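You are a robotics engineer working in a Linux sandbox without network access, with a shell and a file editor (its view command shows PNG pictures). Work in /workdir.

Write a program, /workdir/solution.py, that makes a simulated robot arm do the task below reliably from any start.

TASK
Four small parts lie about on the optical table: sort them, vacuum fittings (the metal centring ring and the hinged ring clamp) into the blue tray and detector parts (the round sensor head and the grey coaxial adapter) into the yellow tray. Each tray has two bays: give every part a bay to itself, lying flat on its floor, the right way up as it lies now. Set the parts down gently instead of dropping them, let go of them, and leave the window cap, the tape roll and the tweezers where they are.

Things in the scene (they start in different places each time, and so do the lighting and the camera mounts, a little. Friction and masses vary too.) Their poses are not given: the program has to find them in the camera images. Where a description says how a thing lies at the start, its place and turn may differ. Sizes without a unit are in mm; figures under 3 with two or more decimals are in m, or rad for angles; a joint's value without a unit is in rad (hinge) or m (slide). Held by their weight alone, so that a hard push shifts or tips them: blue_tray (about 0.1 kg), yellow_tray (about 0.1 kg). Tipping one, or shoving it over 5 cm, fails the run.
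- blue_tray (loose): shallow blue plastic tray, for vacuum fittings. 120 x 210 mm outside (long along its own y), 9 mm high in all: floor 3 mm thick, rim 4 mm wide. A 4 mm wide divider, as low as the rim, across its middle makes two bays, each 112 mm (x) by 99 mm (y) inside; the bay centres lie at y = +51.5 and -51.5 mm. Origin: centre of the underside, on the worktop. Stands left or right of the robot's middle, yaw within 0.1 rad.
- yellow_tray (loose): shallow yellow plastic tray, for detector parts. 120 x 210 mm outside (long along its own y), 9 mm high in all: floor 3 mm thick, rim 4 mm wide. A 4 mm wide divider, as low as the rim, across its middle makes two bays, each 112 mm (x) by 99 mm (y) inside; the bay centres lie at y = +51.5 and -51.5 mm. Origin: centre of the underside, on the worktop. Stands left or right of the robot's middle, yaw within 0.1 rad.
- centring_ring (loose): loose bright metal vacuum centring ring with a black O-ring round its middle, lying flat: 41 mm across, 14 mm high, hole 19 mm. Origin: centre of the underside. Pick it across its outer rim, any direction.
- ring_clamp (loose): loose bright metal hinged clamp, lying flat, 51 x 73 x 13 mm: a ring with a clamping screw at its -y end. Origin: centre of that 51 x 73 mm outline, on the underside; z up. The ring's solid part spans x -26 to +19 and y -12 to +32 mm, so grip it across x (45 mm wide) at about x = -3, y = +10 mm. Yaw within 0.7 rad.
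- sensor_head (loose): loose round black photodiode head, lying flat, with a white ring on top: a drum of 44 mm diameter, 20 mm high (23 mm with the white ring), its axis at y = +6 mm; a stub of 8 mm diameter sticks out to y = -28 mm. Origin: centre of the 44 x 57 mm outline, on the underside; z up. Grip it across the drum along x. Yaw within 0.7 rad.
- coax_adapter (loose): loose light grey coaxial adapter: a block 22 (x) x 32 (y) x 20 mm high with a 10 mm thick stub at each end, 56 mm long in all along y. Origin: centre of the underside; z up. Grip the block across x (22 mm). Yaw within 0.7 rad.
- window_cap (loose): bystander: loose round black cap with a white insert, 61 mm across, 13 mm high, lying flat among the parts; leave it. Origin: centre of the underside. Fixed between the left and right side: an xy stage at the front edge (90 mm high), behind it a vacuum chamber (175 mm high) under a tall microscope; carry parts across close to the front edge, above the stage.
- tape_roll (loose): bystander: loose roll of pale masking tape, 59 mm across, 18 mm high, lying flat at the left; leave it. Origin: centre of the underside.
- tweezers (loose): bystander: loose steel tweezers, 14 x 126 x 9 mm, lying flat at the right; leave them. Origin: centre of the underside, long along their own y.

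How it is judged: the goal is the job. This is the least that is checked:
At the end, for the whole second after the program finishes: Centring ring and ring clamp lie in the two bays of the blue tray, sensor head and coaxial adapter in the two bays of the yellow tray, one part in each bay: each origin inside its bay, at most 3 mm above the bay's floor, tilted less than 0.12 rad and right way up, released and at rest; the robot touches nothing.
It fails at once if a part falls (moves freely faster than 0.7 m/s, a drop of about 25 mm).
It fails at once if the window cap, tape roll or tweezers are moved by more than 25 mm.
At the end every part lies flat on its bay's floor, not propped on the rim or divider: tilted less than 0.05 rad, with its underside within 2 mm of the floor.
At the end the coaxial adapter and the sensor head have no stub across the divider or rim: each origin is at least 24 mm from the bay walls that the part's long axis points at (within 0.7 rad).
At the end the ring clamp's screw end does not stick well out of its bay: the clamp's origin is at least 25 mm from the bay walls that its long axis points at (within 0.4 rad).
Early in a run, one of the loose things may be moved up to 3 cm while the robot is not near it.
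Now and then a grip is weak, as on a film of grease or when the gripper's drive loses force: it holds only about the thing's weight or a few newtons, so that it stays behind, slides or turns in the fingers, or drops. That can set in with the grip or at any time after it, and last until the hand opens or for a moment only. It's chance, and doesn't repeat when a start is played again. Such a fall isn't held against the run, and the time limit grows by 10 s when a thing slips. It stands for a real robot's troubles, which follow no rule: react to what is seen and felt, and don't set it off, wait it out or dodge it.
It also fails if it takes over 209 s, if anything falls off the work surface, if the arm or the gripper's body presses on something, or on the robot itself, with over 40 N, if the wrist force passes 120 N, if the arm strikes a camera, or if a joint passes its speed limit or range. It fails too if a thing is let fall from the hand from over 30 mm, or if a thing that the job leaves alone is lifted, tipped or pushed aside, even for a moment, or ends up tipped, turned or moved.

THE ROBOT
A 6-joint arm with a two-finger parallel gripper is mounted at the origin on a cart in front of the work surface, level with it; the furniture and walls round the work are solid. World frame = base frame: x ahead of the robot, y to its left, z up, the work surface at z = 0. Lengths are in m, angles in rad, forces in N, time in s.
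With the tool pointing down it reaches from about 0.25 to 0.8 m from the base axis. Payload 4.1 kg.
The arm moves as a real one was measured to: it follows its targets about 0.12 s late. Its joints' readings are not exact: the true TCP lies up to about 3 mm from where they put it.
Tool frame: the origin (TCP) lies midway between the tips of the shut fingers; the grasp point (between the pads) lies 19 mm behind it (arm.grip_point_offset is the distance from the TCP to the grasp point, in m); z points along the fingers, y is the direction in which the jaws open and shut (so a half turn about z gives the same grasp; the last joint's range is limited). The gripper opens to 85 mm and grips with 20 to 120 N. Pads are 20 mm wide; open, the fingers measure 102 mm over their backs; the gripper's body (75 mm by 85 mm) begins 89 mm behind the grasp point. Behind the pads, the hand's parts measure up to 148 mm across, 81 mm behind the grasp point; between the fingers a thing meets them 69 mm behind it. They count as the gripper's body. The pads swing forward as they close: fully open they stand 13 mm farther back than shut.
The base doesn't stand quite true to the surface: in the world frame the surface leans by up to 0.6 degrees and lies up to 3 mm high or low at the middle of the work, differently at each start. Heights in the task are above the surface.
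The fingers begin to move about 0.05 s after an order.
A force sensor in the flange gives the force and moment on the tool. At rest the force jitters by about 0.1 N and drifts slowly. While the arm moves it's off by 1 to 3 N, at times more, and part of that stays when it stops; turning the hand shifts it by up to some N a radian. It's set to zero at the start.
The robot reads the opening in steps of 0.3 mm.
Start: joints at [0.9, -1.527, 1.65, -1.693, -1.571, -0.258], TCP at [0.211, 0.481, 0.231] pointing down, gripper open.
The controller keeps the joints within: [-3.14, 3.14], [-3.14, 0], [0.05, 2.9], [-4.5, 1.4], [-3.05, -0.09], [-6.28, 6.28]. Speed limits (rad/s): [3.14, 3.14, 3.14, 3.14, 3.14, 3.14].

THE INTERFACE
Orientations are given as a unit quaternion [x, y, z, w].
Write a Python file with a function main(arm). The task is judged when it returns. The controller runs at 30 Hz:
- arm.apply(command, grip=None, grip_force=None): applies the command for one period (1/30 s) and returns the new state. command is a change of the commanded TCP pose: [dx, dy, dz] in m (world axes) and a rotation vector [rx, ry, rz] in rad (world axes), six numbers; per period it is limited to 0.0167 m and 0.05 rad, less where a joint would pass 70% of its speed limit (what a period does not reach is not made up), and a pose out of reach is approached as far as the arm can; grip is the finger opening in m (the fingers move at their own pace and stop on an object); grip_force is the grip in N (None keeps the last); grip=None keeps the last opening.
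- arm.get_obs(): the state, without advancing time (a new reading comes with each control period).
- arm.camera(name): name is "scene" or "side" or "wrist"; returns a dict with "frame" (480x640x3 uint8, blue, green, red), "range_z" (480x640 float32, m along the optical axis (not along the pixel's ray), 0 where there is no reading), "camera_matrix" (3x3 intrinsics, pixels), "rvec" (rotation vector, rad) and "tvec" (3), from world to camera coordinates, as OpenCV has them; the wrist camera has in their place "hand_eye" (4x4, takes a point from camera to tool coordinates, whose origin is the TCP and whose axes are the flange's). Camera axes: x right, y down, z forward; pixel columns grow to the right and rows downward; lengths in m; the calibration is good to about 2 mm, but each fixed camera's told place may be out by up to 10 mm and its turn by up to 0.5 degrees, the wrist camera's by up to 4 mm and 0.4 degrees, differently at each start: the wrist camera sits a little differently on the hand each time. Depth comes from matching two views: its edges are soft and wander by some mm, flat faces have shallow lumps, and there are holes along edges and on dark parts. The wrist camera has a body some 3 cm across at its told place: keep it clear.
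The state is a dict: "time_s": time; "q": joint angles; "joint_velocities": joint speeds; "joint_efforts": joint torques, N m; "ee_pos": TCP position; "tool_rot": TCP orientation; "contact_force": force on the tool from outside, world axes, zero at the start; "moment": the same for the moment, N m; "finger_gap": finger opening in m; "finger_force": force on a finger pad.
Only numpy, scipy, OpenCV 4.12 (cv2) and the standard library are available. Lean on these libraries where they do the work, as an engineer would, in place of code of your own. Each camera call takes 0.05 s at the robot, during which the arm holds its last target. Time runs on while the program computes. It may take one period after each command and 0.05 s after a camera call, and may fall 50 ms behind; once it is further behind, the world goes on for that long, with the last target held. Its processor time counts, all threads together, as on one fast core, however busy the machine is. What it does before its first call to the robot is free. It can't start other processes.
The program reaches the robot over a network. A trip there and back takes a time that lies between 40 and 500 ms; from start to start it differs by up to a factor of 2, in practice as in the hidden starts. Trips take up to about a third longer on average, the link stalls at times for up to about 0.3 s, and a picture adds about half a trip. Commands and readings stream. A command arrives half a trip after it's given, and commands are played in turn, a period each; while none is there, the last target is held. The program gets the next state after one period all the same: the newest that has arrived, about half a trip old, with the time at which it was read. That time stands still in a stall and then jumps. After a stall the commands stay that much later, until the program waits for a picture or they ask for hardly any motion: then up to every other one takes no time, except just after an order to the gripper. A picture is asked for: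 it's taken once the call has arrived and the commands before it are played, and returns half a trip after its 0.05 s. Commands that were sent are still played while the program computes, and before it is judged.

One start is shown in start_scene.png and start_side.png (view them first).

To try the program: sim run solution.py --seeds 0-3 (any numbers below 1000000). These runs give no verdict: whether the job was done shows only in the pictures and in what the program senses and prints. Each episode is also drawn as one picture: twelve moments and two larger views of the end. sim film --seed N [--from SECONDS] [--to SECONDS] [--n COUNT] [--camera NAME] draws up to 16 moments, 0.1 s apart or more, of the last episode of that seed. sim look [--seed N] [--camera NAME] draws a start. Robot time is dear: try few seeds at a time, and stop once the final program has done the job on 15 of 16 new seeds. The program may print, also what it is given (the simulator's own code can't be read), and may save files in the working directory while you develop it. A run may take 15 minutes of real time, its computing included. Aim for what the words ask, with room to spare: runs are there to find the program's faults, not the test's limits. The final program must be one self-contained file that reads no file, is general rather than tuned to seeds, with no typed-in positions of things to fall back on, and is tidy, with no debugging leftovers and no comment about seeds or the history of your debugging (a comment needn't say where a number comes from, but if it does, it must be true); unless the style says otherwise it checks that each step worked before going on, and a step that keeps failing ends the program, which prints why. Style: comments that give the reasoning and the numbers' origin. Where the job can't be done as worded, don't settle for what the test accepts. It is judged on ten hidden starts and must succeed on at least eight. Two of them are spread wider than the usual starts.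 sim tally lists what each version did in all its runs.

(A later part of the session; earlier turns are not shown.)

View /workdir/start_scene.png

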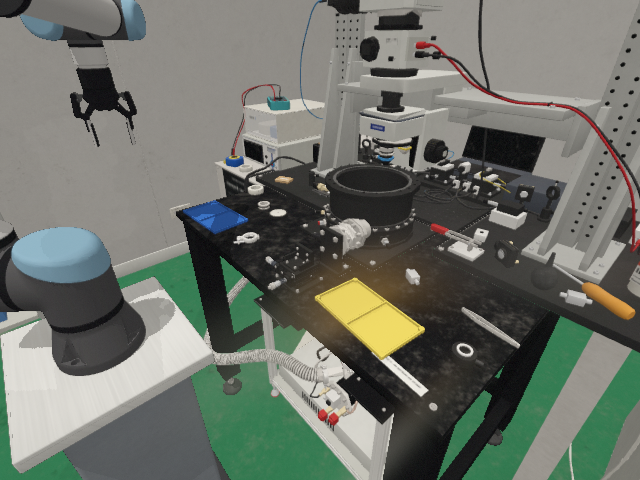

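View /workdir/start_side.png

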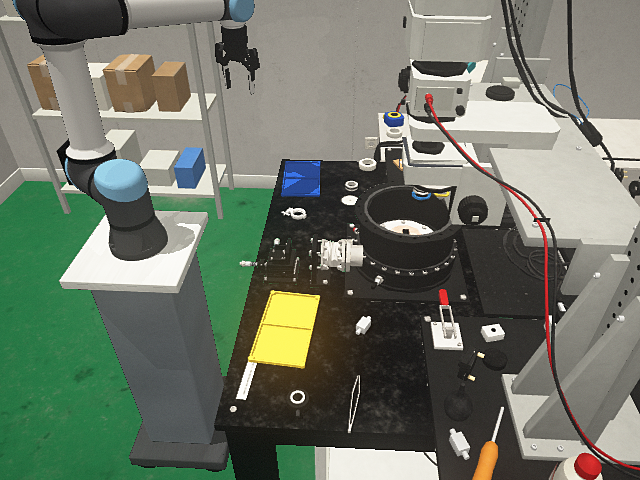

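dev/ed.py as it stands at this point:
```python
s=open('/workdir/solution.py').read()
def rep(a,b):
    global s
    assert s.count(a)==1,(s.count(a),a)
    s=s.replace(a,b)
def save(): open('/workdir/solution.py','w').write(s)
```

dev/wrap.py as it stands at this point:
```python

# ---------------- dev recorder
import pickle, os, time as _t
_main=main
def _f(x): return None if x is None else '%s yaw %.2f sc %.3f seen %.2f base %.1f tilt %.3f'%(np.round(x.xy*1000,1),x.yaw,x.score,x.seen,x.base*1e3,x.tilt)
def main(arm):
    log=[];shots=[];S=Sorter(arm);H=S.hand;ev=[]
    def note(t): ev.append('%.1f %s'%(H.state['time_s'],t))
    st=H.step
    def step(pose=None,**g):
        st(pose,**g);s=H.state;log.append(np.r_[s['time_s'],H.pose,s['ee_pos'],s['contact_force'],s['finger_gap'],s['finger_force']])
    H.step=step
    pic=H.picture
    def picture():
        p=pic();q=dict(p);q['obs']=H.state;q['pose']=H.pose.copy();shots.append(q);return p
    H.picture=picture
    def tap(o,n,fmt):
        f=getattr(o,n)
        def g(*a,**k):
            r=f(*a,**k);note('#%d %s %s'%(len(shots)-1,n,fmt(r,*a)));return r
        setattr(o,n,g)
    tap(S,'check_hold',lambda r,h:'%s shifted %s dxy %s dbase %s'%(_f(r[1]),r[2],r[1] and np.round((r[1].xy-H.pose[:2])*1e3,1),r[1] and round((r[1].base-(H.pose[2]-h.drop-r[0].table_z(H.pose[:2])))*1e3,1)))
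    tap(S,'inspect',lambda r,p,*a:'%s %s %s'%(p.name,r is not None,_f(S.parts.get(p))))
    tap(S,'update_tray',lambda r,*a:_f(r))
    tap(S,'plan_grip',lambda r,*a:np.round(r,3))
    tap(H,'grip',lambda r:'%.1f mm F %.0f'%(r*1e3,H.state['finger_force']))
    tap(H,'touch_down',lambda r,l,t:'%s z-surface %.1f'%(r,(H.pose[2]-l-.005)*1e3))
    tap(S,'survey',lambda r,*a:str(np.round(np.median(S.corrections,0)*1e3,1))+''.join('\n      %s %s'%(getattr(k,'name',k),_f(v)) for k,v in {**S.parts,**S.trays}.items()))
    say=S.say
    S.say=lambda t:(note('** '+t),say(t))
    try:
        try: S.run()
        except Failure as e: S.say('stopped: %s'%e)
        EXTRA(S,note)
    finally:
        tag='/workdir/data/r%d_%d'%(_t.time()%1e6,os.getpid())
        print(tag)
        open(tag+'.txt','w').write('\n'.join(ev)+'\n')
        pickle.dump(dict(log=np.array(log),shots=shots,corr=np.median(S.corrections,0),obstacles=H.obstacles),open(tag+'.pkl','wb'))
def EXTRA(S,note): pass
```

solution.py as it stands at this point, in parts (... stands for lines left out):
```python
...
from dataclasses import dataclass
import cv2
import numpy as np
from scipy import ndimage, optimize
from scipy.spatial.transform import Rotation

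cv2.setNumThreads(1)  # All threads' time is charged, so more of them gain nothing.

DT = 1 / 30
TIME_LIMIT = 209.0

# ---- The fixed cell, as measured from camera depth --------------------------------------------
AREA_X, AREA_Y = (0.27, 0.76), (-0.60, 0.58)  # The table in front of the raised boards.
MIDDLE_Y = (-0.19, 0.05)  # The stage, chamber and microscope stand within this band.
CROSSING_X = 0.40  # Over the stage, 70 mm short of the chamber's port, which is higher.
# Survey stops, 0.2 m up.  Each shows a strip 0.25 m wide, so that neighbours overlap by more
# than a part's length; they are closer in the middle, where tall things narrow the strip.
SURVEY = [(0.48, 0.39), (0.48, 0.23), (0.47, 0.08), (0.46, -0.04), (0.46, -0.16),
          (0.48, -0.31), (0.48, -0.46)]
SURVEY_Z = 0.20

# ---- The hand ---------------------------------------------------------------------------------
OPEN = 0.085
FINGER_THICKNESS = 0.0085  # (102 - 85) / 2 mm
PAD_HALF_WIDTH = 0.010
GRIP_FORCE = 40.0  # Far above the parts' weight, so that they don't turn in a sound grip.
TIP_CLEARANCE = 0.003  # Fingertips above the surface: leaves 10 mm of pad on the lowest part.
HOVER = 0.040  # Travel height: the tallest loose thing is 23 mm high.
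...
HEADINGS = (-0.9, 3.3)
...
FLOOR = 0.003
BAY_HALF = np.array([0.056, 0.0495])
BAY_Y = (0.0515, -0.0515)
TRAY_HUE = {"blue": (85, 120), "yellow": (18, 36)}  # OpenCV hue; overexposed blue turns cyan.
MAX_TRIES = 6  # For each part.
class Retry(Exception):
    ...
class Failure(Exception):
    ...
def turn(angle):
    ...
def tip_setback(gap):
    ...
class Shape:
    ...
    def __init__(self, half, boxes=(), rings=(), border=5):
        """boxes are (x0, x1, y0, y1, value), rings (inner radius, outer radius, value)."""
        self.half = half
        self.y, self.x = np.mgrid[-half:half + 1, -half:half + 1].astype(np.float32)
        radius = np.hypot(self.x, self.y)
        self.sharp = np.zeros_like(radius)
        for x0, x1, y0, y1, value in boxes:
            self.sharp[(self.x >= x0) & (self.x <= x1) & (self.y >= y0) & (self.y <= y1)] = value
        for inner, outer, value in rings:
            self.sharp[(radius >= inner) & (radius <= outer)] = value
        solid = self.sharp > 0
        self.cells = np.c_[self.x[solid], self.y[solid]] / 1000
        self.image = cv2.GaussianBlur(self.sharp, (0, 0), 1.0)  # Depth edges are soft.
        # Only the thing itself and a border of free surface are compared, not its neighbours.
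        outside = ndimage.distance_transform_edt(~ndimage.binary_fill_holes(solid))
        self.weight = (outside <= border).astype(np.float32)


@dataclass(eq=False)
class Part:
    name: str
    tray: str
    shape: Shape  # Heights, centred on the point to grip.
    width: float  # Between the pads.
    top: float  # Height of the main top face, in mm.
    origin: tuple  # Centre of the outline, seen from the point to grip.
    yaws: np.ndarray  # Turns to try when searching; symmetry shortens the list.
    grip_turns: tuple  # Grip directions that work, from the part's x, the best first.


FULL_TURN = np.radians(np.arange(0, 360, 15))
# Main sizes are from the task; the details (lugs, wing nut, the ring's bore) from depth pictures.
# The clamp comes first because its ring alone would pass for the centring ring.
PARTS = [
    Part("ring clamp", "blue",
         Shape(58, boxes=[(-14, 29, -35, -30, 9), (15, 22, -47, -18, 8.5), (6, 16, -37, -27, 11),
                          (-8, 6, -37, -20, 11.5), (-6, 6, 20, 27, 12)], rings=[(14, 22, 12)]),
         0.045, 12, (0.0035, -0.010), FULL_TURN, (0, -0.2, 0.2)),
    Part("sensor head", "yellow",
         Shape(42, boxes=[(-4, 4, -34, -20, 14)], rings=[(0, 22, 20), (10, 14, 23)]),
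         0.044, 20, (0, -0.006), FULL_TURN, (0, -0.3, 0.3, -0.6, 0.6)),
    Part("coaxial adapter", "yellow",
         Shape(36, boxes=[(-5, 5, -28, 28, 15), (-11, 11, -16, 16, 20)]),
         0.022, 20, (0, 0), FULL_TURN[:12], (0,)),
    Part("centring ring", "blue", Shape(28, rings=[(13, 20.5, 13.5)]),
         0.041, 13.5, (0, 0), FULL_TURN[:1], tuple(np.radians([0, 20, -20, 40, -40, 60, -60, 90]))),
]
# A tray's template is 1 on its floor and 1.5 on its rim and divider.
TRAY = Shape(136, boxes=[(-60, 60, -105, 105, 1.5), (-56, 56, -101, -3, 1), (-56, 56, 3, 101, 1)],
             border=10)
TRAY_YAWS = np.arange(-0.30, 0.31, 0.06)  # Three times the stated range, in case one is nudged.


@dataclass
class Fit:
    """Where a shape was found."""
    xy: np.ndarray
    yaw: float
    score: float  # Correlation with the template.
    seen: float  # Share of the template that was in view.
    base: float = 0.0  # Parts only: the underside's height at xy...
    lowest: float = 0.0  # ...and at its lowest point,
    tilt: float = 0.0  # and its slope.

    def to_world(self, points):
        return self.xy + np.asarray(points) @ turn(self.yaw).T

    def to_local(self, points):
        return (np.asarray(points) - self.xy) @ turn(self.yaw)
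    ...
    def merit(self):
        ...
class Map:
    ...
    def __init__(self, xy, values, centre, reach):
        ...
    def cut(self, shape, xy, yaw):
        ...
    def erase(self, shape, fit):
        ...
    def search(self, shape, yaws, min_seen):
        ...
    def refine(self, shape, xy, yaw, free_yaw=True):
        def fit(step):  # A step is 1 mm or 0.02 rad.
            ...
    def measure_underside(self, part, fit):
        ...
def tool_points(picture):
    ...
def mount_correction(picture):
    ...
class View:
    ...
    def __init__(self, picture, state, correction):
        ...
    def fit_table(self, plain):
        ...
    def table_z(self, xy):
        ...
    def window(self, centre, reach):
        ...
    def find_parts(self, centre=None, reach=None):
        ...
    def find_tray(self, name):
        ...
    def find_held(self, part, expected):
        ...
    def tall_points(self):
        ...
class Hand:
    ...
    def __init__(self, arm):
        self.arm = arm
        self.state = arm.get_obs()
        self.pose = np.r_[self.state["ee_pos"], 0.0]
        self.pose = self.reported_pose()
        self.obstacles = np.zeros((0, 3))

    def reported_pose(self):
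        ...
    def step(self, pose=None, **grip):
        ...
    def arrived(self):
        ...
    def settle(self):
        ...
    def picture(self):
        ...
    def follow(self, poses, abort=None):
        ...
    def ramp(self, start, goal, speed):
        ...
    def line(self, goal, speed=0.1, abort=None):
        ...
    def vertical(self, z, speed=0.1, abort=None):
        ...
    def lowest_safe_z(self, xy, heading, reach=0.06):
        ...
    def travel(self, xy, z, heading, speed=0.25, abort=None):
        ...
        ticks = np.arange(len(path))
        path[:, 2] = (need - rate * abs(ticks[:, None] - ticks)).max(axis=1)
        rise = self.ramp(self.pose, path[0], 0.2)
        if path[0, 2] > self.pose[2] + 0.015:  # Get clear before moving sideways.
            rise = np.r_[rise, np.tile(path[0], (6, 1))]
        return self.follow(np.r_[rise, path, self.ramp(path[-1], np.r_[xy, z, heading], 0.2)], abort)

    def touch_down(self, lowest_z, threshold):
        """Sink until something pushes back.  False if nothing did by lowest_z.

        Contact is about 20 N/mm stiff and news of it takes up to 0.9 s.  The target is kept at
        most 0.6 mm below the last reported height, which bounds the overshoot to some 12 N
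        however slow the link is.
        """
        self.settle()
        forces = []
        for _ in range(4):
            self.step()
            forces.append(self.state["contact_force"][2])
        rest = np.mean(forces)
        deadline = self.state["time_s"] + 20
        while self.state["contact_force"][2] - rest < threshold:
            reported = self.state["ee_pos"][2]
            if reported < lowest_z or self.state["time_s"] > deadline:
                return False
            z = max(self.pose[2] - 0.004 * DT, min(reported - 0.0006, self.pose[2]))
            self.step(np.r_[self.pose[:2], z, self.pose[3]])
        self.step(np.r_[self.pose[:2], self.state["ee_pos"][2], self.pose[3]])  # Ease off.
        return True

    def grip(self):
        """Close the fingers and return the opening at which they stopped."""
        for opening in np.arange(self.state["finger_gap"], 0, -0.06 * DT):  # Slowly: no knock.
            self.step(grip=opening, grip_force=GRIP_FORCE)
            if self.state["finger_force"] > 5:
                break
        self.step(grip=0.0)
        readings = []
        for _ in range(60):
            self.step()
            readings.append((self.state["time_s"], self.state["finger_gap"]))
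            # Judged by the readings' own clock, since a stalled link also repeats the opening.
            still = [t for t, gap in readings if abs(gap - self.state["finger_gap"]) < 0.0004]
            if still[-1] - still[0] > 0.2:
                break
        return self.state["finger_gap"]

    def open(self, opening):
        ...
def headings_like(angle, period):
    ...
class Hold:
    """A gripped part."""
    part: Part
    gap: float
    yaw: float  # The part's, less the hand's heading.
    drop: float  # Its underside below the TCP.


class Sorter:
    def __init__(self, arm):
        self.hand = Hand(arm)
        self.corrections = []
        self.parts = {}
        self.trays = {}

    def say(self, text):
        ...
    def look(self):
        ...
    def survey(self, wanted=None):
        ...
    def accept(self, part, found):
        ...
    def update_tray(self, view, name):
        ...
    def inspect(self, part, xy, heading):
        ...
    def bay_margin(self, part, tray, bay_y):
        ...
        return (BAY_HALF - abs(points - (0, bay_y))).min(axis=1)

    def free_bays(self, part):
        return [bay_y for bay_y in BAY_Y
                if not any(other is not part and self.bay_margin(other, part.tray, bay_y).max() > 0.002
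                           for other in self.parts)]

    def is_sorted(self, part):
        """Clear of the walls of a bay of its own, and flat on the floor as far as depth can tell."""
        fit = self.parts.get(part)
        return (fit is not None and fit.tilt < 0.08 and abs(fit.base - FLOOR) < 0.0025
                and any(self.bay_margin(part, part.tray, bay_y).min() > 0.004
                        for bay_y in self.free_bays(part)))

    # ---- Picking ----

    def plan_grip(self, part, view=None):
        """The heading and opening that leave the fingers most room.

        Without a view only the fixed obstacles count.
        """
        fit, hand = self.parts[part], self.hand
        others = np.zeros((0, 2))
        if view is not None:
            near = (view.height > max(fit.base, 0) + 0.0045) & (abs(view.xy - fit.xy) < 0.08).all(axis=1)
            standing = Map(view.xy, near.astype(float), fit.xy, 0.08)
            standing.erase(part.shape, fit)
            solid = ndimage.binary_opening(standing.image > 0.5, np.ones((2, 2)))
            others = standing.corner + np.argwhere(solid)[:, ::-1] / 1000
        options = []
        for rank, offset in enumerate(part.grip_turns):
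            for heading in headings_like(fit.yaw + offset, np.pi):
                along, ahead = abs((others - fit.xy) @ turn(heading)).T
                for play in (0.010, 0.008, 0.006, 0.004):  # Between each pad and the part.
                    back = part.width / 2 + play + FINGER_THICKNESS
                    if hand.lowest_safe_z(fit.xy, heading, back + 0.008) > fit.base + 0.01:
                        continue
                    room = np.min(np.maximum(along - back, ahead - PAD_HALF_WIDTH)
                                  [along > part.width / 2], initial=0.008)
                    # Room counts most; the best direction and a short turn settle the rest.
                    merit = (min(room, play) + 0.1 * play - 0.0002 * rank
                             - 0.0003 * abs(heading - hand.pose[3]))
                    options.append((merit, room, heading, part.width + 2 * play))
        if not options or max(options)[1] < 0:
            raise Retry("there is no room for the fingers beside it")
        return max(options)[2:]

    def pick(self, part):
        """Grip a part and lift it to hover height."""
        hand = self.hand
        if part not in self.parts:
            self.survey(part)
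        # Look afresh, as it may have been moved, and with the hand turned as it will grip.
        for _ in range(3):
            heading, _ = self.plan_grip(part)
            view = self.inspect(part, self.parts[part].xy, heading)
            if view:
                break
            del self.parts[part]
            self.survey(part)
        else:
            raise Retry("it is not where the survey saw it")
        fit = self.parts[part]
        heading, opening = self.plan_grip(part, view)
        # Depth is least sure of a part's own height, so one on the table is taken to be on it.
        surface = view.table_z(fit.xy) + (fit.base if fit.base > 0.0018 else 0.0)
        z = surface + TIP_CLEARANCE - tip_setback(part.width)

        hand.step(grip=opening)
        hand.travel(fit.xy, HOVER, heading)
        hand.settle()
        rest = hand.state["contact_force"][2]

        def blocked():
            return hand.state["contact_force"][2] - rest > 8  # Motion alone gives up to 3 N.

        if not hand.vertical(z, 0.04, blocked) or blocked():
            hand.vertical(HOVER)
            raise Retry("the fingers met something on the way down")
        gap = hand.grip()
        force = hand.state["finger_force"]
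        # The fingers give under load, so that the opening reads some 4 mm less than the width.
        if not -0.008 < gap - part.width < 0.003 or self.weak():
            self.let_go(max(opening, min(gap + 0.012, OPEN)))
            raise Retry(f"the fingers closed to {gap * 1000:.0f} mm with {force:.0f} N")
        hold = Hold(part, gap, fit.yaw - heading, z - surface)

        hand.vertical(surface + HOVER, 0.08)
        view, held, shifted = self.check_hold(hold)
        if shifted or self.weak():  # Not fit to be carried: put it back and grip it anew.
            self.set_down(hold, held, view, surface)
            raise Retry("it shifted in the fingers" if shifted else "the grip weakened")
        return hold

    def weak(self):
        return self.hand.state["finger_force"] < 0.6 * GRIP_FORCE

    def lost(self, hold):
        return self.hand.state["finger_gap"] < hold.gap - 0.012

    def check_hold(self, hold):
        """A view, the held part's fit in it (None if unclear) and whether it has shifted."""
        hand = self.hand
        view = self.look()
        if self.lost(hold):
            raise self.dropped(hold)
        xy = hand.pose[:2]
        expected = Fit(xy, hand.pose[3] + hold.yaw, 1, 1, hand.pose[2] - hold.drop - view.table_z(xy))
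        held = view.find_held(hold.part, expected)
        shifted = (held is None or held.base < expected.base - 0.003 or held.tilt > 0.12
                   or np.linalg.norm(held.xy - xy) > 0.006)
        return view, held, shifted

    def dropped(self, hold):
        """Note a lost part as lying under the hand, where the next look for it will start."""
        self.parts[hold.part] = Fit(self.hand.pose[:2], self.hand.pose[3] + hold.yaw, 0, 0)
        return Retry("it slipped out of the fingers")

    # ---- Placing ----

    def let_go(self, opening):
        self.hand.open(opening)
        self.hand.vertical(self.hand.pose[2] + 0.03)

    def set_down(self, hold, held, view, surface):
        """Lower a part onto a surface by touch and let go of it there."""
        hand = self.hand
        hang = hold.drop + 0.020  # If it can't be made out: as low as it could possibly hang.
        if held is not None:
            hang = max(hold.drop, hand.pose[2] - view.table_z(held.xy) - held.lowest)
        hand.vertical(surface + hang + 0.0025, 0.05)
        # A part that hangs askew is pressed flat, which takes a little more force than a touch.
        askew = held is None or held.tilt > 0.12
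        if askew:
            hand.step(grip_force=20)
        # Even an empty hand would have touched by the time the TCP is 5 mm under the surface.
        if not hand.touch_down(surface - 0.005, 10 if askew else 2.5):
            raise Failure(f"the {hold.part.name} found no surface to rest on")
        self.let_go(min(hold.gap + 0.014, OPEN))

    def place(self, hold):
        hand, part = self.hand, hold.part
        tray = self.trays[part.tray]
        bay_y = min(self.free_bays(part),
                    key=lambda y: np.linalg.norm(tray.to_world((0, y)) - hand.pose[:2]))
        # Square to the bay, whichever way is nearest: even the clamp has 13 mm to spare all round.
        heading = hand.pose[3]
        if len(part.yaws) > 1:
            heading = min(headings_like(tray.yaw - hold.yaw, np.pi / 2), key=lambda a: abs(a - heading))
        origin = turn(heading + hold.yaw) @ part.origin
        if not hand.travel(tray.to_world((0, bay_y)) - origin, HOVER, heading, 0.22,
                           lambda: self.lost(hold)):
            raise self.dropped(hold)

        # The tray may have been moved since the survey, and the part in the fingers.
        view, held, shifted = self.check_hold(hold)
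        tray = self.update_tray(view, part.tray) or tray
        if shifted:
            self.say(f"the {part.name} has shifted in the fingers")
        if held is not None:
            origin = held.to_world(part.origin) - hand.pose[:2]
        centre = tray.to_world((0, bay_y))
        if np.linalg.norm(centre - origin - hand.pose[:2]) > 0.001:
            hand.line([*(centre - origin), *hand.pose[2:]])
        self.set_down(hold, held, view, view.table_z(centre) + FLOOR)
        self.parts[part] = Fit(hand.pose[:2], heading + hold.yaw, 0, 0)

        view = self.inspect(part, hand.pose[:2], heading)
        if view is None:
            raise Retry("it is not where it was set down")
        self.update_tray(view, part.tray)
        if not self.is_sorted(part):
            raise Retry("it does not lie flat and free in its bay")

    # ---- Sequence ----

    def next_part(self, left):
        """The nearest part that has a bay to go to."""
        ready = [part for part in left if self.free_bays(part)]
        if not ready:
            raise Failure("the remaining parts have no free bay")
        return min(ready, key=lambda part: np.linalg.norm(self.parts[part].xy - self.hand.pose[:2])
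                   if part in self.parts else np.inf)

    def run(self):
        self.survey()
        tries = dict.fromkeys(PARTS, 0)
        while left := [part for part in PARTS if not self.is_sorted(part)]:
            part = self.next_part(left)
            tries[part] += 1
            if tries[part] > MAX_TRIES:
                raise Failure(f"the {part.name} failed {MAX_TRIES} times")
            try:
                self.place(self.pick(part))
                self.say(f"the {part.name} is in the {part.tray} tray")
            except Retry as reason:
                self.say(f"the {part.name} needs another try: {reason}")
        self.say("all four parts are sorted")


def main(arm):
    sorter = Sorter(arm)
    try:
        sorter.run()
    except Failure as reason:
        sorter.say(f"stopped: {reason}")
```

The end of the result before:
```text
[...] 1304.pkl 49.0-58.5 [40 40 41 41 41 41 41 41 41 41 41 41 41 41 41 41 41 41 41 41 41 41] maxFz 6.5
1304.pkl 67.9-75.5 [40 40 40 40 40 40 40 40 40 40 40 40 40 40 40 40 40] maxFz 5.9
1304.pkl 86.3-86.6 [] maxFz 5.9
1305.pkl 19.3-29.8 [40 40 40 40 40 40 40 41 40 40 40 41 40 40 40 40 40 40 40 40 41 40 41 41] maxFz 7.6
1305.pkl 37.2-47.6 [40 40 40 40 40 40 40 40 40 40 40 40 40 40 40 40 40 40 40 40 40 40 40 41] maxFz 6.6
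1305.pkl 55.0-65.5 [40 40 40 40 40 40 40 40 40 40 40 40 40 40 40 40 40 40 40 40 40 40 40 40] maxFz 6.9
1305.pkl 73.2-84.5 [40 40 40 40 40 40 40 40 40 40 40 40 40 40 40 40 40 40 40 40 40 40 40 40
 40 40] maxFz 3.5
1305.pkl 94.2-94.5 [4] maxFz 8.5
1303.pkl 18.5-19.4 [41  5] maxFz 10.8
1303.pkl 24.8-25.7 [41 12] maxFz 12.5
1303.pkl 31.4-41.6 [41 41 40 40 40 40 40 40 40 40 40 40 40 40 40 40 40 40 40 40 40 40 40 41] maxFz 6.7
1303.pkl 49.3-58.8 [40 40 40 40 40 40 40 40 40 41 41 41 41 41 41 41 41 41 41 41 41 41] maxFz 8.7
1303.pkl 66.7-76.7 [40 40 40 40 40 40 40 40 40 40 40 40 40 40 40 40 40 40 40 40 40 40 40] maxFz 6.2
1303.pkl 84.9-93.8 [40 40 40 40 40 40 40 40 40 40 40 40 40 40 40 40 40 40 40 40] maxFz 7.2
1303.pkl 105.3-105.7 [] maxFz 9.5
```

```bash
cd /workdir; python3 - <<'E'
import pickle,glob,numpy as np
for f in sorted(glob.glob('/workdir/data/r*.pkl')):
    o=pickle.load(open(f,'rb'))['obstacles']
    for lo,hi in((.08,.095),(.105,.125),(.16,.2),(.2,1)):
        m=(o[:,2]>lo)&(o[:,2]<hi)
        if m.any(): print(f[-8:],lo,o[m].min(0).round(3),o[m].max(0).round(3))
    m=(o[:,0]<.68)&((o[:,1]>.13)|(o[:,1]<-.2));print('stray',o[m])
import sys;sys.path.insert(0,'dev')
from ed import *
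import ed
rep("TIME_LIMIT = 209.0\n","")
rep('''# Survey stops,''','''# The survey maps what is in the way, but sees only the front of the chamber; this is all its rim.
CHAMBER_RIM = np.array([(0.71 + 0.12 * np.cos(t), -0.05 + 0.12 * np.sin(t), 0.175)
                        for t in np.linspace(0, 2 * np.pi, 72)])
# Survey stops,''')
rep("self.obstacles = np.zeros((0, 3))","self.obstacles = CHAMBER_RIM")
rep("FULL_TURN, (0, -0.2, 0.2))","FULL_TURN, (0, 0.2, -0.2, 0.4))")
a=ed.s.index("    def touch_down(");b=ed.s.index("    def grip(self)")
ed.s=ed.s[:a]+'''    def resting_force(self):
        """The upward force with nothing touched: the sensor's zero wanders with every move."""
        self.settle()
        forces = []
        for _ in range(4):
            self.step()
            forces.append(self.state["contact_force"][2])
        return np.mean(forces)

    def touch_down(self, expected_z, lowest_z, threshold, abort):
        """Sink until something pushes back.  False if nothing did by lowest_z, or on abort().

        Contact measured about 20 N/mm stiff, and news of it can take most of a second.  So the
        target only ever leads the last reported height by a set amount, which bounds the
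        overshoot however slow the link is: 0.6 mm (12 N) where contact is expected, and
        1.4 mm (28 N) above that.
        """
        rest = self.resting_force()
        deadline = self.state["time_s"] + 25
        while self.state["contact_force"][2] - rest < threshold:
            reported = self.state["ee_pos"][2]
            if reported < lowest_z or self.state["time_s"] > deadline or abort():
                return False
            lead = 0.0014 if reported > expected_z + 0.003 else 0.0006
            z = np.clip(reported - lead, self.pose[2] - 0.008 * DT, self.pose[2])
            self.step(np.r_[self.pose[:2], z, self.pose[3]])
        self.step(np.r_[self.pose[:2], self.state["ee_pos"][2], self.pose[3]])  # Ease off.
        return True

'''+ed.s[b:]
a=ed.s.index("@dataclass\nclass Hold");b=ed.s.index("class Sorter")
ed.s=ed.s[:a]+'''@dataclass
class Hold:
    """A gripped part."""
    part: Part
    gap: float
    yaw: float  # The part's, less the hand's heading.
    drop: float  # Its underside below the TCP.
    tilt: float  # As it lay when gripped; more than none only after a fall.


'''+ed.s[b:]
a=ed.s.index("    def is_sorted(");b=ed.s.index("def main(arm)")
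ed.s=ed.s[:a]+'''    def is_sorted(self, part):
        """Clear of the walls of a bay of its own, and flat on the floor."""
        fit = self.parts.get(part)
        return (fit is not None and fit.tilt < 0.05 and abs(fit.base - FLOOR) < 0.0015
                and any(self.bay_margin(part, part.tray, bay_y).min() > 0.002
                        for bay_y in self.free_bays(part)))

    # ---- Picking ----

    def best_grip(self, part, others):
        """(room, heading, opening) of the grip that keeps the fingers farthest from other things."""
        fit, hand = self.parts[part], self.hand
        options = [(-np.inf, -np.inf, hand.pose[3], OPEN)]
        for rank, offset in enumerate(part.grip_turns):
            for heading in headings_like(fit.yaw + offset, np.pi):
                along, ahead = abs((others - fit.xy) @ turn(heading)).T
                beside = along > part.width / 2 + 0.002
                for play in (0.010, 0.008, 0.006, 0.004):  # Between each pad and the part.
                    back = part.width / 2 + play + FINGER_THICKNESS
                    if hand.lowest_safe_z(fit.xy, heading, back + 0.008) > fit.base + 0.01:
                        continue
                    room = np.min(np.maximum(along - back, ahead - PAD_HALF_WIDTH)[beside],
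                                  initial=0.008)
                    # Room counts most; the best direction and a short turn settle the rest.
                    merit = (min(room, play) + 0.1 * play - 0.0002 * rank
                             - 0.0003 * abs(heading - hand.pose[3]))
                    options.append((merit, room, heading, part.width + 2 * play))
        return max(options)[1:]

    def plan_grip(self, part, view):
        """(heading, opening, fingertip height above the part's underside).

        The grip is as deep as there is room for.  Beside a rim the fingertips stay above that,
        as long as 4 mm of the pads still bear on the part.
        """
        fit = self.parts[part]
        relief = Map(view.xy, view.height, fit.xy, 0.08)
        relief.erase(part.shape, fit)
        for tip in np.arange(TIP_CLEARANCE, part.top / 1000 - 0.0039, 0.001):
            # The opening removes single noisy cells.
            solid = ndimage.binary_opening(relief.image > fit.base + tip - 0.0008, np.ones((2, 2)))
            others = relief.corner + np.argwhere(solid)[:, ::-1] / 1000
            room, heading, opening = self.best_grip(part, others)
            if room > 0.0015:
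                return heading, opening, tip
        raise Retry("there is no room for the fingers beside it")

    def locate(self, part):
        """A fresh close view of a part, which may have been moved or dropped since it was seen."""
        for _ in range(2):
            if part not in self.parts:
                self.survey(part)
            # With the hand turned as it will grip, errors of the camera's mount hardly matter.
            _, heading, _ = self.best_grip(part, np.zeros((0, 2)))
            view = self.inspect(part, self.parts[part].xy, heading)
            if view:
                return view
            del self.parts[part]
        raise Retry("it is not where the survey saw it")

    def pick(self, part, view):
        """Grip a part and lift it to hover height."""
        hand, fit = self.hand, self.parts[part]
        if fit.base < 0.0015:  # The table's plane is surer than the part's own top.
            fit.base = 0.0
        heading, opening, tip = self.plan_grip(part, view)
        surface = view.table_z(fit.xy) + fit.base
        z = surface + tip - tip_setback(part.width)

        hand.step(grip=opening)
        hand.travel(fit.xy, surface + HOVER, heading)
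        rest = hand.resting_force()

        def blocked():
            return hand.state["contact_force"][2] - rest > 8  # Motion alone gives up to 3 N.

        if not hand.vertical(z, 0.04, blocked) or blocked():
            hand.vertical(surface + HOVER)
            raise Retry("the fingers met something on the way down")
        gap = hand.grip()
        force = hand.state["finger_force"]
        # The fingers give under load, so that the opening reads some 4 mm less than the width.
        if not -0.008 < gap - part.width < 0.003 or self.weak():
            self.let_go(max(opening, min(gap + 0.008, OPEN)))
            raise Retry(f"the fingers closed to {gap * 1000:.0f} mm with {force:.0f} N")
        hold = Hold(part, gap, fit.yaw - heading, z - surface, fit.tilt)

        hand.vertical(surface + HOVER, 0.08)
        view, held, shifted = self.check_hold(hold)
        if shifted or self.weak():  # Not fit to be carried: put it back and grip it anew.
            self.set_down(hold, held, view, surface, opening)
            raise Retry("it shifted in the fingers" if shifted else "the grip weakened")
        return hold

    def weak(self):
        return self.hand.state["finger_force"] < 0.6 * GRIP_FORCE

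    def lost(self, hold):
        return self.hand.state["finger_gap"] < hold.gap - 0.012

    def check_hold(self, hold):
        """A view, the held part's fit in it (None if unclear) and whether it has shifted."""
        hand = self.hand
        view = self.look()
        if self.lost(hold):
            raise self.dropped(hold)
        xy = hand.pose[:2]
        expected = Fit(xy, hand.pose[3] + hold.yaw, 1, 1, hand.pose[2] - hold.drop - view.table_z(xy))
        held = view.find_held(hold.part, expected)
        # A sound hold measures within 1 mm in height, 0.04 rad and 4 mm sideways.
        shifted = (held is None or held.base < expected.base - 0.003 or held.tilt > hold.tilt + 0.12
                   or np.linalg.norm(held.xy - xy) > 0.008)
        return view, held, shifted

    def dropped(self, hold):
        """Back off, and note the part as lying where the hand lost it, to be looked for there."""
        hand = self.hand
        self.parts[hold.part] = Fit(hand.state["ee_pos"][:2], hand.pose[3] + hold.yaw, 0, 0)
        hand.vertical(hand.pose[2] + 0.03)
        return Retry("it slipped out of the fingers")

    # ---- Placing ----

    def let_go(self, opening):
        self.hand.open(opening)
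        self.hand.vertical(self.hand.pose[2] + 0.03)

    def set_down(self, hold, held, view, surface, opening):
        """Lower a part onto a surface by touch and let go of it there."""
        hand = self.hand
        hang = hold.drop
        if held is not None:
            hang = max(hang, hand.pose[2] - view.table_z(held.xy) - held.lowest)
        # Go fast only while even shut fingers would miss the part, should it fall out now.
        start = surface + max(hang + 0.003, hold.part.top / 1000 + 0.005)
        hand.vertical(min(start, hand.pose[2]), 0.06)
        # A part that hangs askew is pressed flat, which takes a little more force than a touch.
        askew = held is None or held.tilt > 0.12
        if askew:
            hand.step(grip_force=20)
        # Even the bare fingertips would have touched by the time the TCP is 5 mm under the surface.
        touched = hand.touch_down(surface + hang, surface - 0.005, 10 if askew else 2.5,
                                  lambda: self.lost(hold))
        if self.lost(hold):
            raise self.dropped(hold)
        if not touched:
            raise Failure(f"the {hold.part.name} found no surface to rest on")
        self.let_go(opening)

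    def place(self, hold):
        hand, part = self.hand, hold.part
        tray = self.trays[part.tray]
        bay_y = min(self.free_bays(part),
                    key=lambda y: np.linalg.norm(tray.to_world((0, y)) - hand.pose[:2]))
        # Square to the bay, whichever way is nearest: even the clamp has 13 mm to spare all round.
        heading = hand.pose[3]
        if len(part.yaws) > 1:
            heading = min(headings_like(tray.yaw - hold.yaw, np.pi / 2), key=lambda a: abs(a - heading))
        origin = turn(heading + hold.yaw) @ part.origin
        if not hand.travel(tray.to_world((0, bay_y)) - origin, HOVER, heading, 0.22,
                           lambda: self.lost(hold)):
            raise self.dropped(hold)

        # The tray may have been moved since the survey, and the part in the fingers.
        view, held, shifted = self.check_hold(hold)
        tray = self.update_tray(view, part.tray) or tray
        if shifted:
            self.say(f"the {part.name} has shifted in the fingers")
            if held is not None:
                origin = held.to_world(part.origin) - hand.pose[:2]
        centre = tray.to_world((0, bay_y))
        if np.linalg.norm(centre - origin - hand.pose[:2]) > 0.002:
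            hand.line([*(centre - origin), *hand.pose[2:]])
        self.set_down(hold, held, view, view.table_z(centre) + FLOOR, part.width + 0.012)
        self.parts[part] = Fit(hand.pose[:2], heading + hold.yaw, 0, 0)

        view = self.inspect(part, hand.pose[:2], heading)
        if view is None:
            raise Retry("it is not where it was set down")
        self.update_tray(view, part.tray)
        if not self.is_sorted(part):
            raise Retry("it does not lie flat and free in its bay")

    # ---- Sequence ----

    def unsorted(self):
        return [part for part in PARTS if not self.is_sorted(part)]

    def sort_next(self):
        """One try at the nearest part that has a bay to go to.

        A part that failed twice waits its turn, in case another one is in its way.
        """
        ready = [part for part in self.unsorted() if self.free_bays(part)]
        if not ready:
            raise Failure("the remaining parts have no free bay")
        here = self.hand.pose[:2]
        part = min(ready, key=lambda part: (
            self.tries[part] // 2,
            np.linalg.norm(self.parts[part].xy - here) if part in self.parts else np.inf))
        self.tries[part] += 1
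        if self.tries[part] > MAX_TRIES:
            raise Failure(f"the {part.name} failed {MAX_TRIES} times")
        try:
            view = self.locate(part)
            self.update_tray(view, part.tray)
            if not self.is_sorted(part):
                self.place(self.pick(part, view))
            self.say(f"the {part.name} is in the {part.tray} tray")
        except Retry as reason:
            self.say(f"the {part.name} needs another try: {reason}")

    def review(self):
        """See each tray once more as a whole: a later part may have disturbed an earlier one."""
        hand = self.hand
        for name in sorted(self.trays, key=lambda name: abs(self.trays[name].xy[1] - hand.pose[1])):
            hand.travel(self.trays[name].xy - (0.015, 0.03), 0.17, 0.0, speed=0.3)
            view = self.look()
            self.update_tray(view, name)
            found = view.find_parts(self.trays[name].xy, (0.10, 0.15))
            for part in PARTS:
                if part.tray == name and not self.accept(part, found):
                    self.parts[part].base = 0.0  # Not confirmed, so it gets a closer look.

    def run(self):
        self.survey()
        for _ in range(3):
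            while self.unsorted():
                self.sort_next()
            self.review()
            if not self.unsorted():
                self.say("all four parts are sorted")
                return
        raise Failure("the last look at the trays does not confirm all four parts")


'''+ed.s[b:]
rep("        self.trays = {}\n","        self.trays = {}\n        self.tries = dict.fromkeys(PARTS, 0)\n")
save()
w=open('dev/wrap.py').read()
w=w.replace("lambda r,l,t:'%s z-surface %.1f'%(r,(H.pose[2]-l-.005)*1e3)","lambda r,e,l,t,a:'%s z-surface %.1f vs expected %.1f thr %s'%(r,(H.pose[2]-l-.005)*1e3,(H.pose[2]-e)*1e3,t)")
w=w.replace("    say=S.say","    tap(S,'review',lambda r:''.join('\\n      %s %s margin %.1f'%(k.name,_f(v),1e3*max(S.bay_margin(k,k.tray,y).min() for y in BAY_Y)) for k,v in S.parts.items()))\n    say=S.say")
open('dev/wrap.py','w').write(w)
E
mv data/r* data/old; cat solution.py dev/wrap.py > dev/rec.py; time sim run dev/rec.py --seeds 5-12; grep -A4 -h review data/r*.txt; grep -h plan_grip data/r*.txt | awk '{print $(NF-1),$NF}' | sort | uniq -c
```

```text
1304.pkl 0.08 [ 0.41 -0.17  0.08] [0.71  0.15  0.095]
1304.pkl 0.105 [ 0.48  -0.16   0.105] [0.7   0.15  0.124]
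1304.pkl 0.16 [ 0.58  -0.15   0.161] [0.66 0.08 0.18]
stray [[0.65       0.14       0.12247975]
 [0.65       0.15       0.12219543]
 [0.66       0.14       0.12362505]
 [0.66       0.15       0.1230595 ]
 [0.67       0.14       0.1230417 ]
 [0.67       0.15       0.12217554]]
1305.pkl 0.08 [ 0.41 -0.16  0.08] [0.71  0.09  0.094]
1305.pkl 0.105 [ 0.48  -0.15   0.105] [0.7   0.15  0.125]
1305.pkl 0.16 [ 0.58  -0.15   0.162] [0.66  0.08  0.176]
stray [[0.65       0.14       0.1206267 ]
 [0.65       0.15       0.11958525]
 [0.66       0.14       0.12061434]
 [0.66       0.15       0.1199398 ]
 [0.67       0.14       0.12048496]
 [0.67       0.15       0.11994537]]
1303.pkl 0.08 [ 0.42 -0.17  0.08] [0.72  0.1   0.095]
1303.pkl 0.105 [ 0.48  -0.17   0.105] [0.7   0.15  0.123]
1303.pkl 0.16 [ 0.58  -0.15   0.161] [0.66  0.08  0.176]
stray [[0.65       0.14       0.12161282]
 [0.66       0.14       0.12290382]
 [0.66       0.15       0.12194458]
 [0.67       0.14       0.12276153]
 [0.67       0.15       0.12124866]]
seed 5: ran (102.72 s, 4.42 s of it while the program computed)
  peaks (forces smoothed over 0.04 s; joint_speed as a share of its limit): {'wrist_N': 9.57, 'joint_speed': 0.29}
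  printed:
    [ 32.0 s] the centring ring is in the blue tray
    [ 54.7 s] the sensor head is in the yellow tray
    [ 74.4 s] the ring clamp is in the blue tray
    [ 95.7 s] the coaxial adapter is in the yellow tray
    [101.1 s] all four parts are sorted
    /workdir/data/r217369_1411
seed 6: ran (99.32 s, 4.82 s of it while the program computed)
  peaks (forces smoothed over 0.04 s; joint_speed as a share of its limit): {'wrist_N': 12.79, 'joint_speed': 0.34}
  printed:
    [ 32.5 s] the sensor head is in the yellow tray
    [ 50.9 s] the centring ring is in the blue tray
    [ 71.6 s] the coaxial adapter is in the yellow tray
    [ 91.7 s] the ring clamp is in the blue tray
    [ 97.7 s] all four parts are sorted
    /workdir/data/r217371_1413
seed 7: ran (98.8 s, 5.34 s of it while the program computed)
  peaks (forces smoothed over 0.04 s; joint_speed as a share of its limit): {'wrist_N': 15.43, 'joint_speed': 0.36}
  printed:
    [ 32.5 s] the ring clamp is in the blue tray
    [ 50.8 s] the centring ring is in the blue tray
    [ 72.2 s] the sensor head is in the yellow tray
    [ 91.6 s] the coaxial adapter is in the yellow tray
    [ 97.2 s] all four parts are sorted
    /workdir/data/r217360_1412
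seed 8: ran (90.29 s, 5.03 s of it while the program computed)
  peaks (forces smoothed over 0.04 s; joint_speed as a share of its limit): {'wrist_N': 10.75, 'joint_speed': 0.33}
  printed:
    [ 16.4 s] the coaxial adapter needs another try: there is no room for the fingers beside it
    [ 17.9 s] the coaxial adapter needs another try: there is no room for the fingers beside it
    [ 37.7 s] the centring ring is in the blue tray
    [ 59.4 s] the sensor head is in the yellow tray
    [ 80.4 s] the ring clamp is in the blue tray
    [ 84.4 s] the coaxial adapter needs another try: there is no room for the fingers beside it
    [ 85.8 s] the coaxial adapter needs another try: there is no room for the fingers beside it
    [ 87.3 s] the coaxial adapter needs another try: there is no room for the fingers beside it
    [ 88.7 s] the coaxial adapter needs another try: there is no room for the fingers beside it
    [ 88.7 s] stopped: the coaxial adapter failed 6 times
    /workdir/data/r217339_1414
seed 9: ran (92.7 s, 4.67 s of it while the program computed)
  peaks (forces smoothed over 0.04 s; joint_speed as a share of its limit): {'wrist_N': 9.5, 'joint_speed': 0.37}
  printed:
    [ 31.5 s] the ring clamp is in the blue tray
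    [ 33.7 s] the coaxial adapter needs another try: there is no room for the fingers beside it
    [ 35.0 s] the coaxial adapter needs another try: there is no room for the fingers beside it
    [ 44.3 s] the centring ring needs another try: the fingers closed to 41 mm with 1 N
    [ 62.2 s] the centring ring is in the blue tray
    [ 82.6 s] the sensor head is in the yellow tray
    [ 87.4 s] the coaxial adapter needs another try: there is no room for the fingers beside it
    [ 88.7 s] the coaxial adapter needs another try: there is no room for the fingers beside it
    [ 90.0 s] the coaxial adapter needs another try: there is no room for the fingers beside it
    [ 91.2 s] the coaxial adapter needs another try: there is no room for the fingers beside it
    [ 91.2 s] stopped: the coaxial adapter failed 6 times
    /workdir/data/r217583_1446
seed 10: ran (69.88 s, 5.46 s of it while the program computed)
  peaks (forces smoothed over 0.04 s; joint_speed as a share of its limit): {'wrist_N': 9.41, 'joint_speed': 0.28}
  printed:
    [ 32.4 s] the ring clamp is in the blue tray
    [ 34.4 s] the sensor head needs another try: there is no room for the fingers beside it
    [ 35.6 s] the sensor head needs another try: there is no room for the fingers beside it
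    [ 52.7 s] the centring ring is in the blue tray
    [ 55.2 s] the coaxial adapter needs another try: there is no room for the fingers beside it
    [ 56.4 s] the coaxial adapter needs another try: there is no room for the fingers beside it
    [ 57.7 s] the coaxial adapter needs another try: there is no room for the fingers beside it
    [ 58.9 s] the coaxial adapter needs another try: there is no room for the fingers beside it
    [ 61.2 s] the sensor head needs another try: there is no room for the fingers beside it
    [ 62.5 s] the sensor head needs another try: there is no room for the fingers beside it
    [ 63.7 s] the sensor head needs another try: there is no room for the fingers beside it
    [ 65.0 s] the sensor head needs another try: there is no room for the fingers beside it
    [ 67.1 s] the coaxial adapter needs another try: there is no room for the fingers beside it
    [ 68.3 s] the coaxial adapter needs another try: there is no room for the fingers beside it
    [ 68.3 s] stopped: the coaxial adapter failed 6 times
    /workdir/data/r217555_1454
seed 11: ran (114.74 s, 4.36 s of it while the program computed)
  peaks (forces smoothed over 0.04 s; joint_speed as a share of its limit): {'wrist_N': 8.93, 'joint_speed': 0.35}
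  printed:
    [ 36.7 s] the ring clamp is in the blue tray
    [ 56.9 s] the centring ring is in the blue tray
    [ 81.4 s] the sensor head is in the yellow tray
    [106.6 s] the coaxial adapter is in the yellow tray
    [113.1 s] all four parts are sorted
    /workdir/data/r217648_1462
seed 12: ran (105.17 s, 3.81 s of it while the program computed)
  peaks (forces smoothed over 0.04 s; joint_speed as a share of its limit): {'wrist_N': 14.54, 'joint_speed': 0.43}
  printed:
    [ 35.6 s] the coaxial adapter is in the yellow tray
    [ 55.2 s] the ring clamp is in the blue tray
    [ 74.7 s] the centring ring is in the blue tray
    [ 96.2 s] the sensor head is in the yellow tray
    [103.7 s] all four parts are sorted
    /workdir/data/r217614_1465
seed 5 drawn, picture: /workdir/pics/film_15_5.png
seed 6 drawn, picture: /workdir/pics/film_15_6.png
seed 7 drawn, picture: /workdir/pics/film_15_7.png
seed 8 drawn, picture: /workdir/pics/film_15_8.png
seed 9 drawn, picture: /workdir/pics/film_15_9.png
seed 10 drawn, picture: /workdir/pics/film_15_10.png
seed 11 drawn, picture: /workdir/pics/film_15_11.png
seed 12 drawn, picture: /workdir/pics/film_15_12.png
8 run
97.2 #24 review 
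      coaxial adapter [476.6 306.1] yaw 0.07 sc 0.984 seen 1.00 base 2.8 tilt 0.008 margin 19.8
      sensor head [490.9 205.9] yaw 4.80 sc 0.969 seen 1.00 base 3.0 tilt 0.020 margin 27.2
      centring ring [ 453.  -429.1] yaw 0.00 sc 0.965 seen 1.00 base 3.1 tilt 0.005 margin 27.6
      ring clamp [ 454.5 -313.7] yaw -0.05 sc 0.928 seen 1.00 base 3.0 tilt 0.008 margin 11.8
--
101.1 #24 review 
      ring clamp [ 413.8 -286.6] yaw 3.12 sc 0.927 seen 1.00 base 2.7 tilt 0.016 margin 12.4
      coaxial adapter [427.6 338.3] yaw -0.09 sc 0.979 seen 1.00 base 2.9 tilt 0.015 margin 21.2
      sensor head [418.3 228.6] yaw 3.05 sc 0.971 seen 1.00 base 3.1 tilt 0.012 margin 20.7
      centring ring [ 408.2 -381.5] yaw 0.00 sc 0.977 seen 1.00 base 3.0 tilt 0.012 margin 27.7
--
97.7 #24 review 
      ring clamp [430.6 378.7] yaw 3.13 sc 0.931 seen 1.00 base 2.8 tilt 0.010 margin 11.7
      coaxial adapter [ 438.8 -460.9] yaw -0.02 sc 0.970 seen 1.00 base 2.8 tilt 0.006 margin 20.5
      centring ring [427.9 282.1] yaw 0.00 sc 0.962 seen 1.00 base 3.0 tilt 0.005 margin 26.7
      sensor head [ 440.5 -349.7] yaw -0.03 sc 0.990 seen 1.00 base 3.1 tilt 0.001 margin 20.4
--
103.7 #24 review 
      sensor head [430.6 285.7] yaw 3.07 sc 0.992 seen 1.00 base 3.1 tilt 0.002 margin 21.0
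      ring clamp [ 475.9 -328.2] yaw 3.09 sc 0.929 seen 1.00 base 2.9 tilt 0.010 margin 9.6
      centring ring [ 467. -424.] yaw 0.00 sc 0.958 seen 1.00 base 3.0 tilt 0.015 margin 29.0
      coaxial adapter [424.1 189.5] yaw 1.50 sc 0.956 seen 1.00 base 2.9 tilt 0.011 margin 27.7
--
113.1 #24 review 
      sensor head [ 439.4 -351. ] yaw 1.48 sc 0.986 seen 1.00 base 3.0 tilt 0.008 margin 26.7
      centring ring [421.6 347.4] yaw 0.00 sc 0.986 seen 1.00 base 3.0 tilt 0.006 margin 27.2
      coaxial adapter [ 441.  -454.7] yaw 1.53 sc 0.948 seen 1.00 base 2.8 tilt 0.010 margin 26.9
      ring clamp [423.9 246.5] yaw 4.64 sc 0.938 seen 1.00 base 2.7 tilt 0.003 margin 18.5
      5 0.042 0.003]
      6 0.061 0.003]
      7 0.064 0.003]
      8 0.065 0.003]
      3 6.100e-02 3.000e-03]

real	9m0.573s
user	0m0.042s
sys	0m0.009s
```

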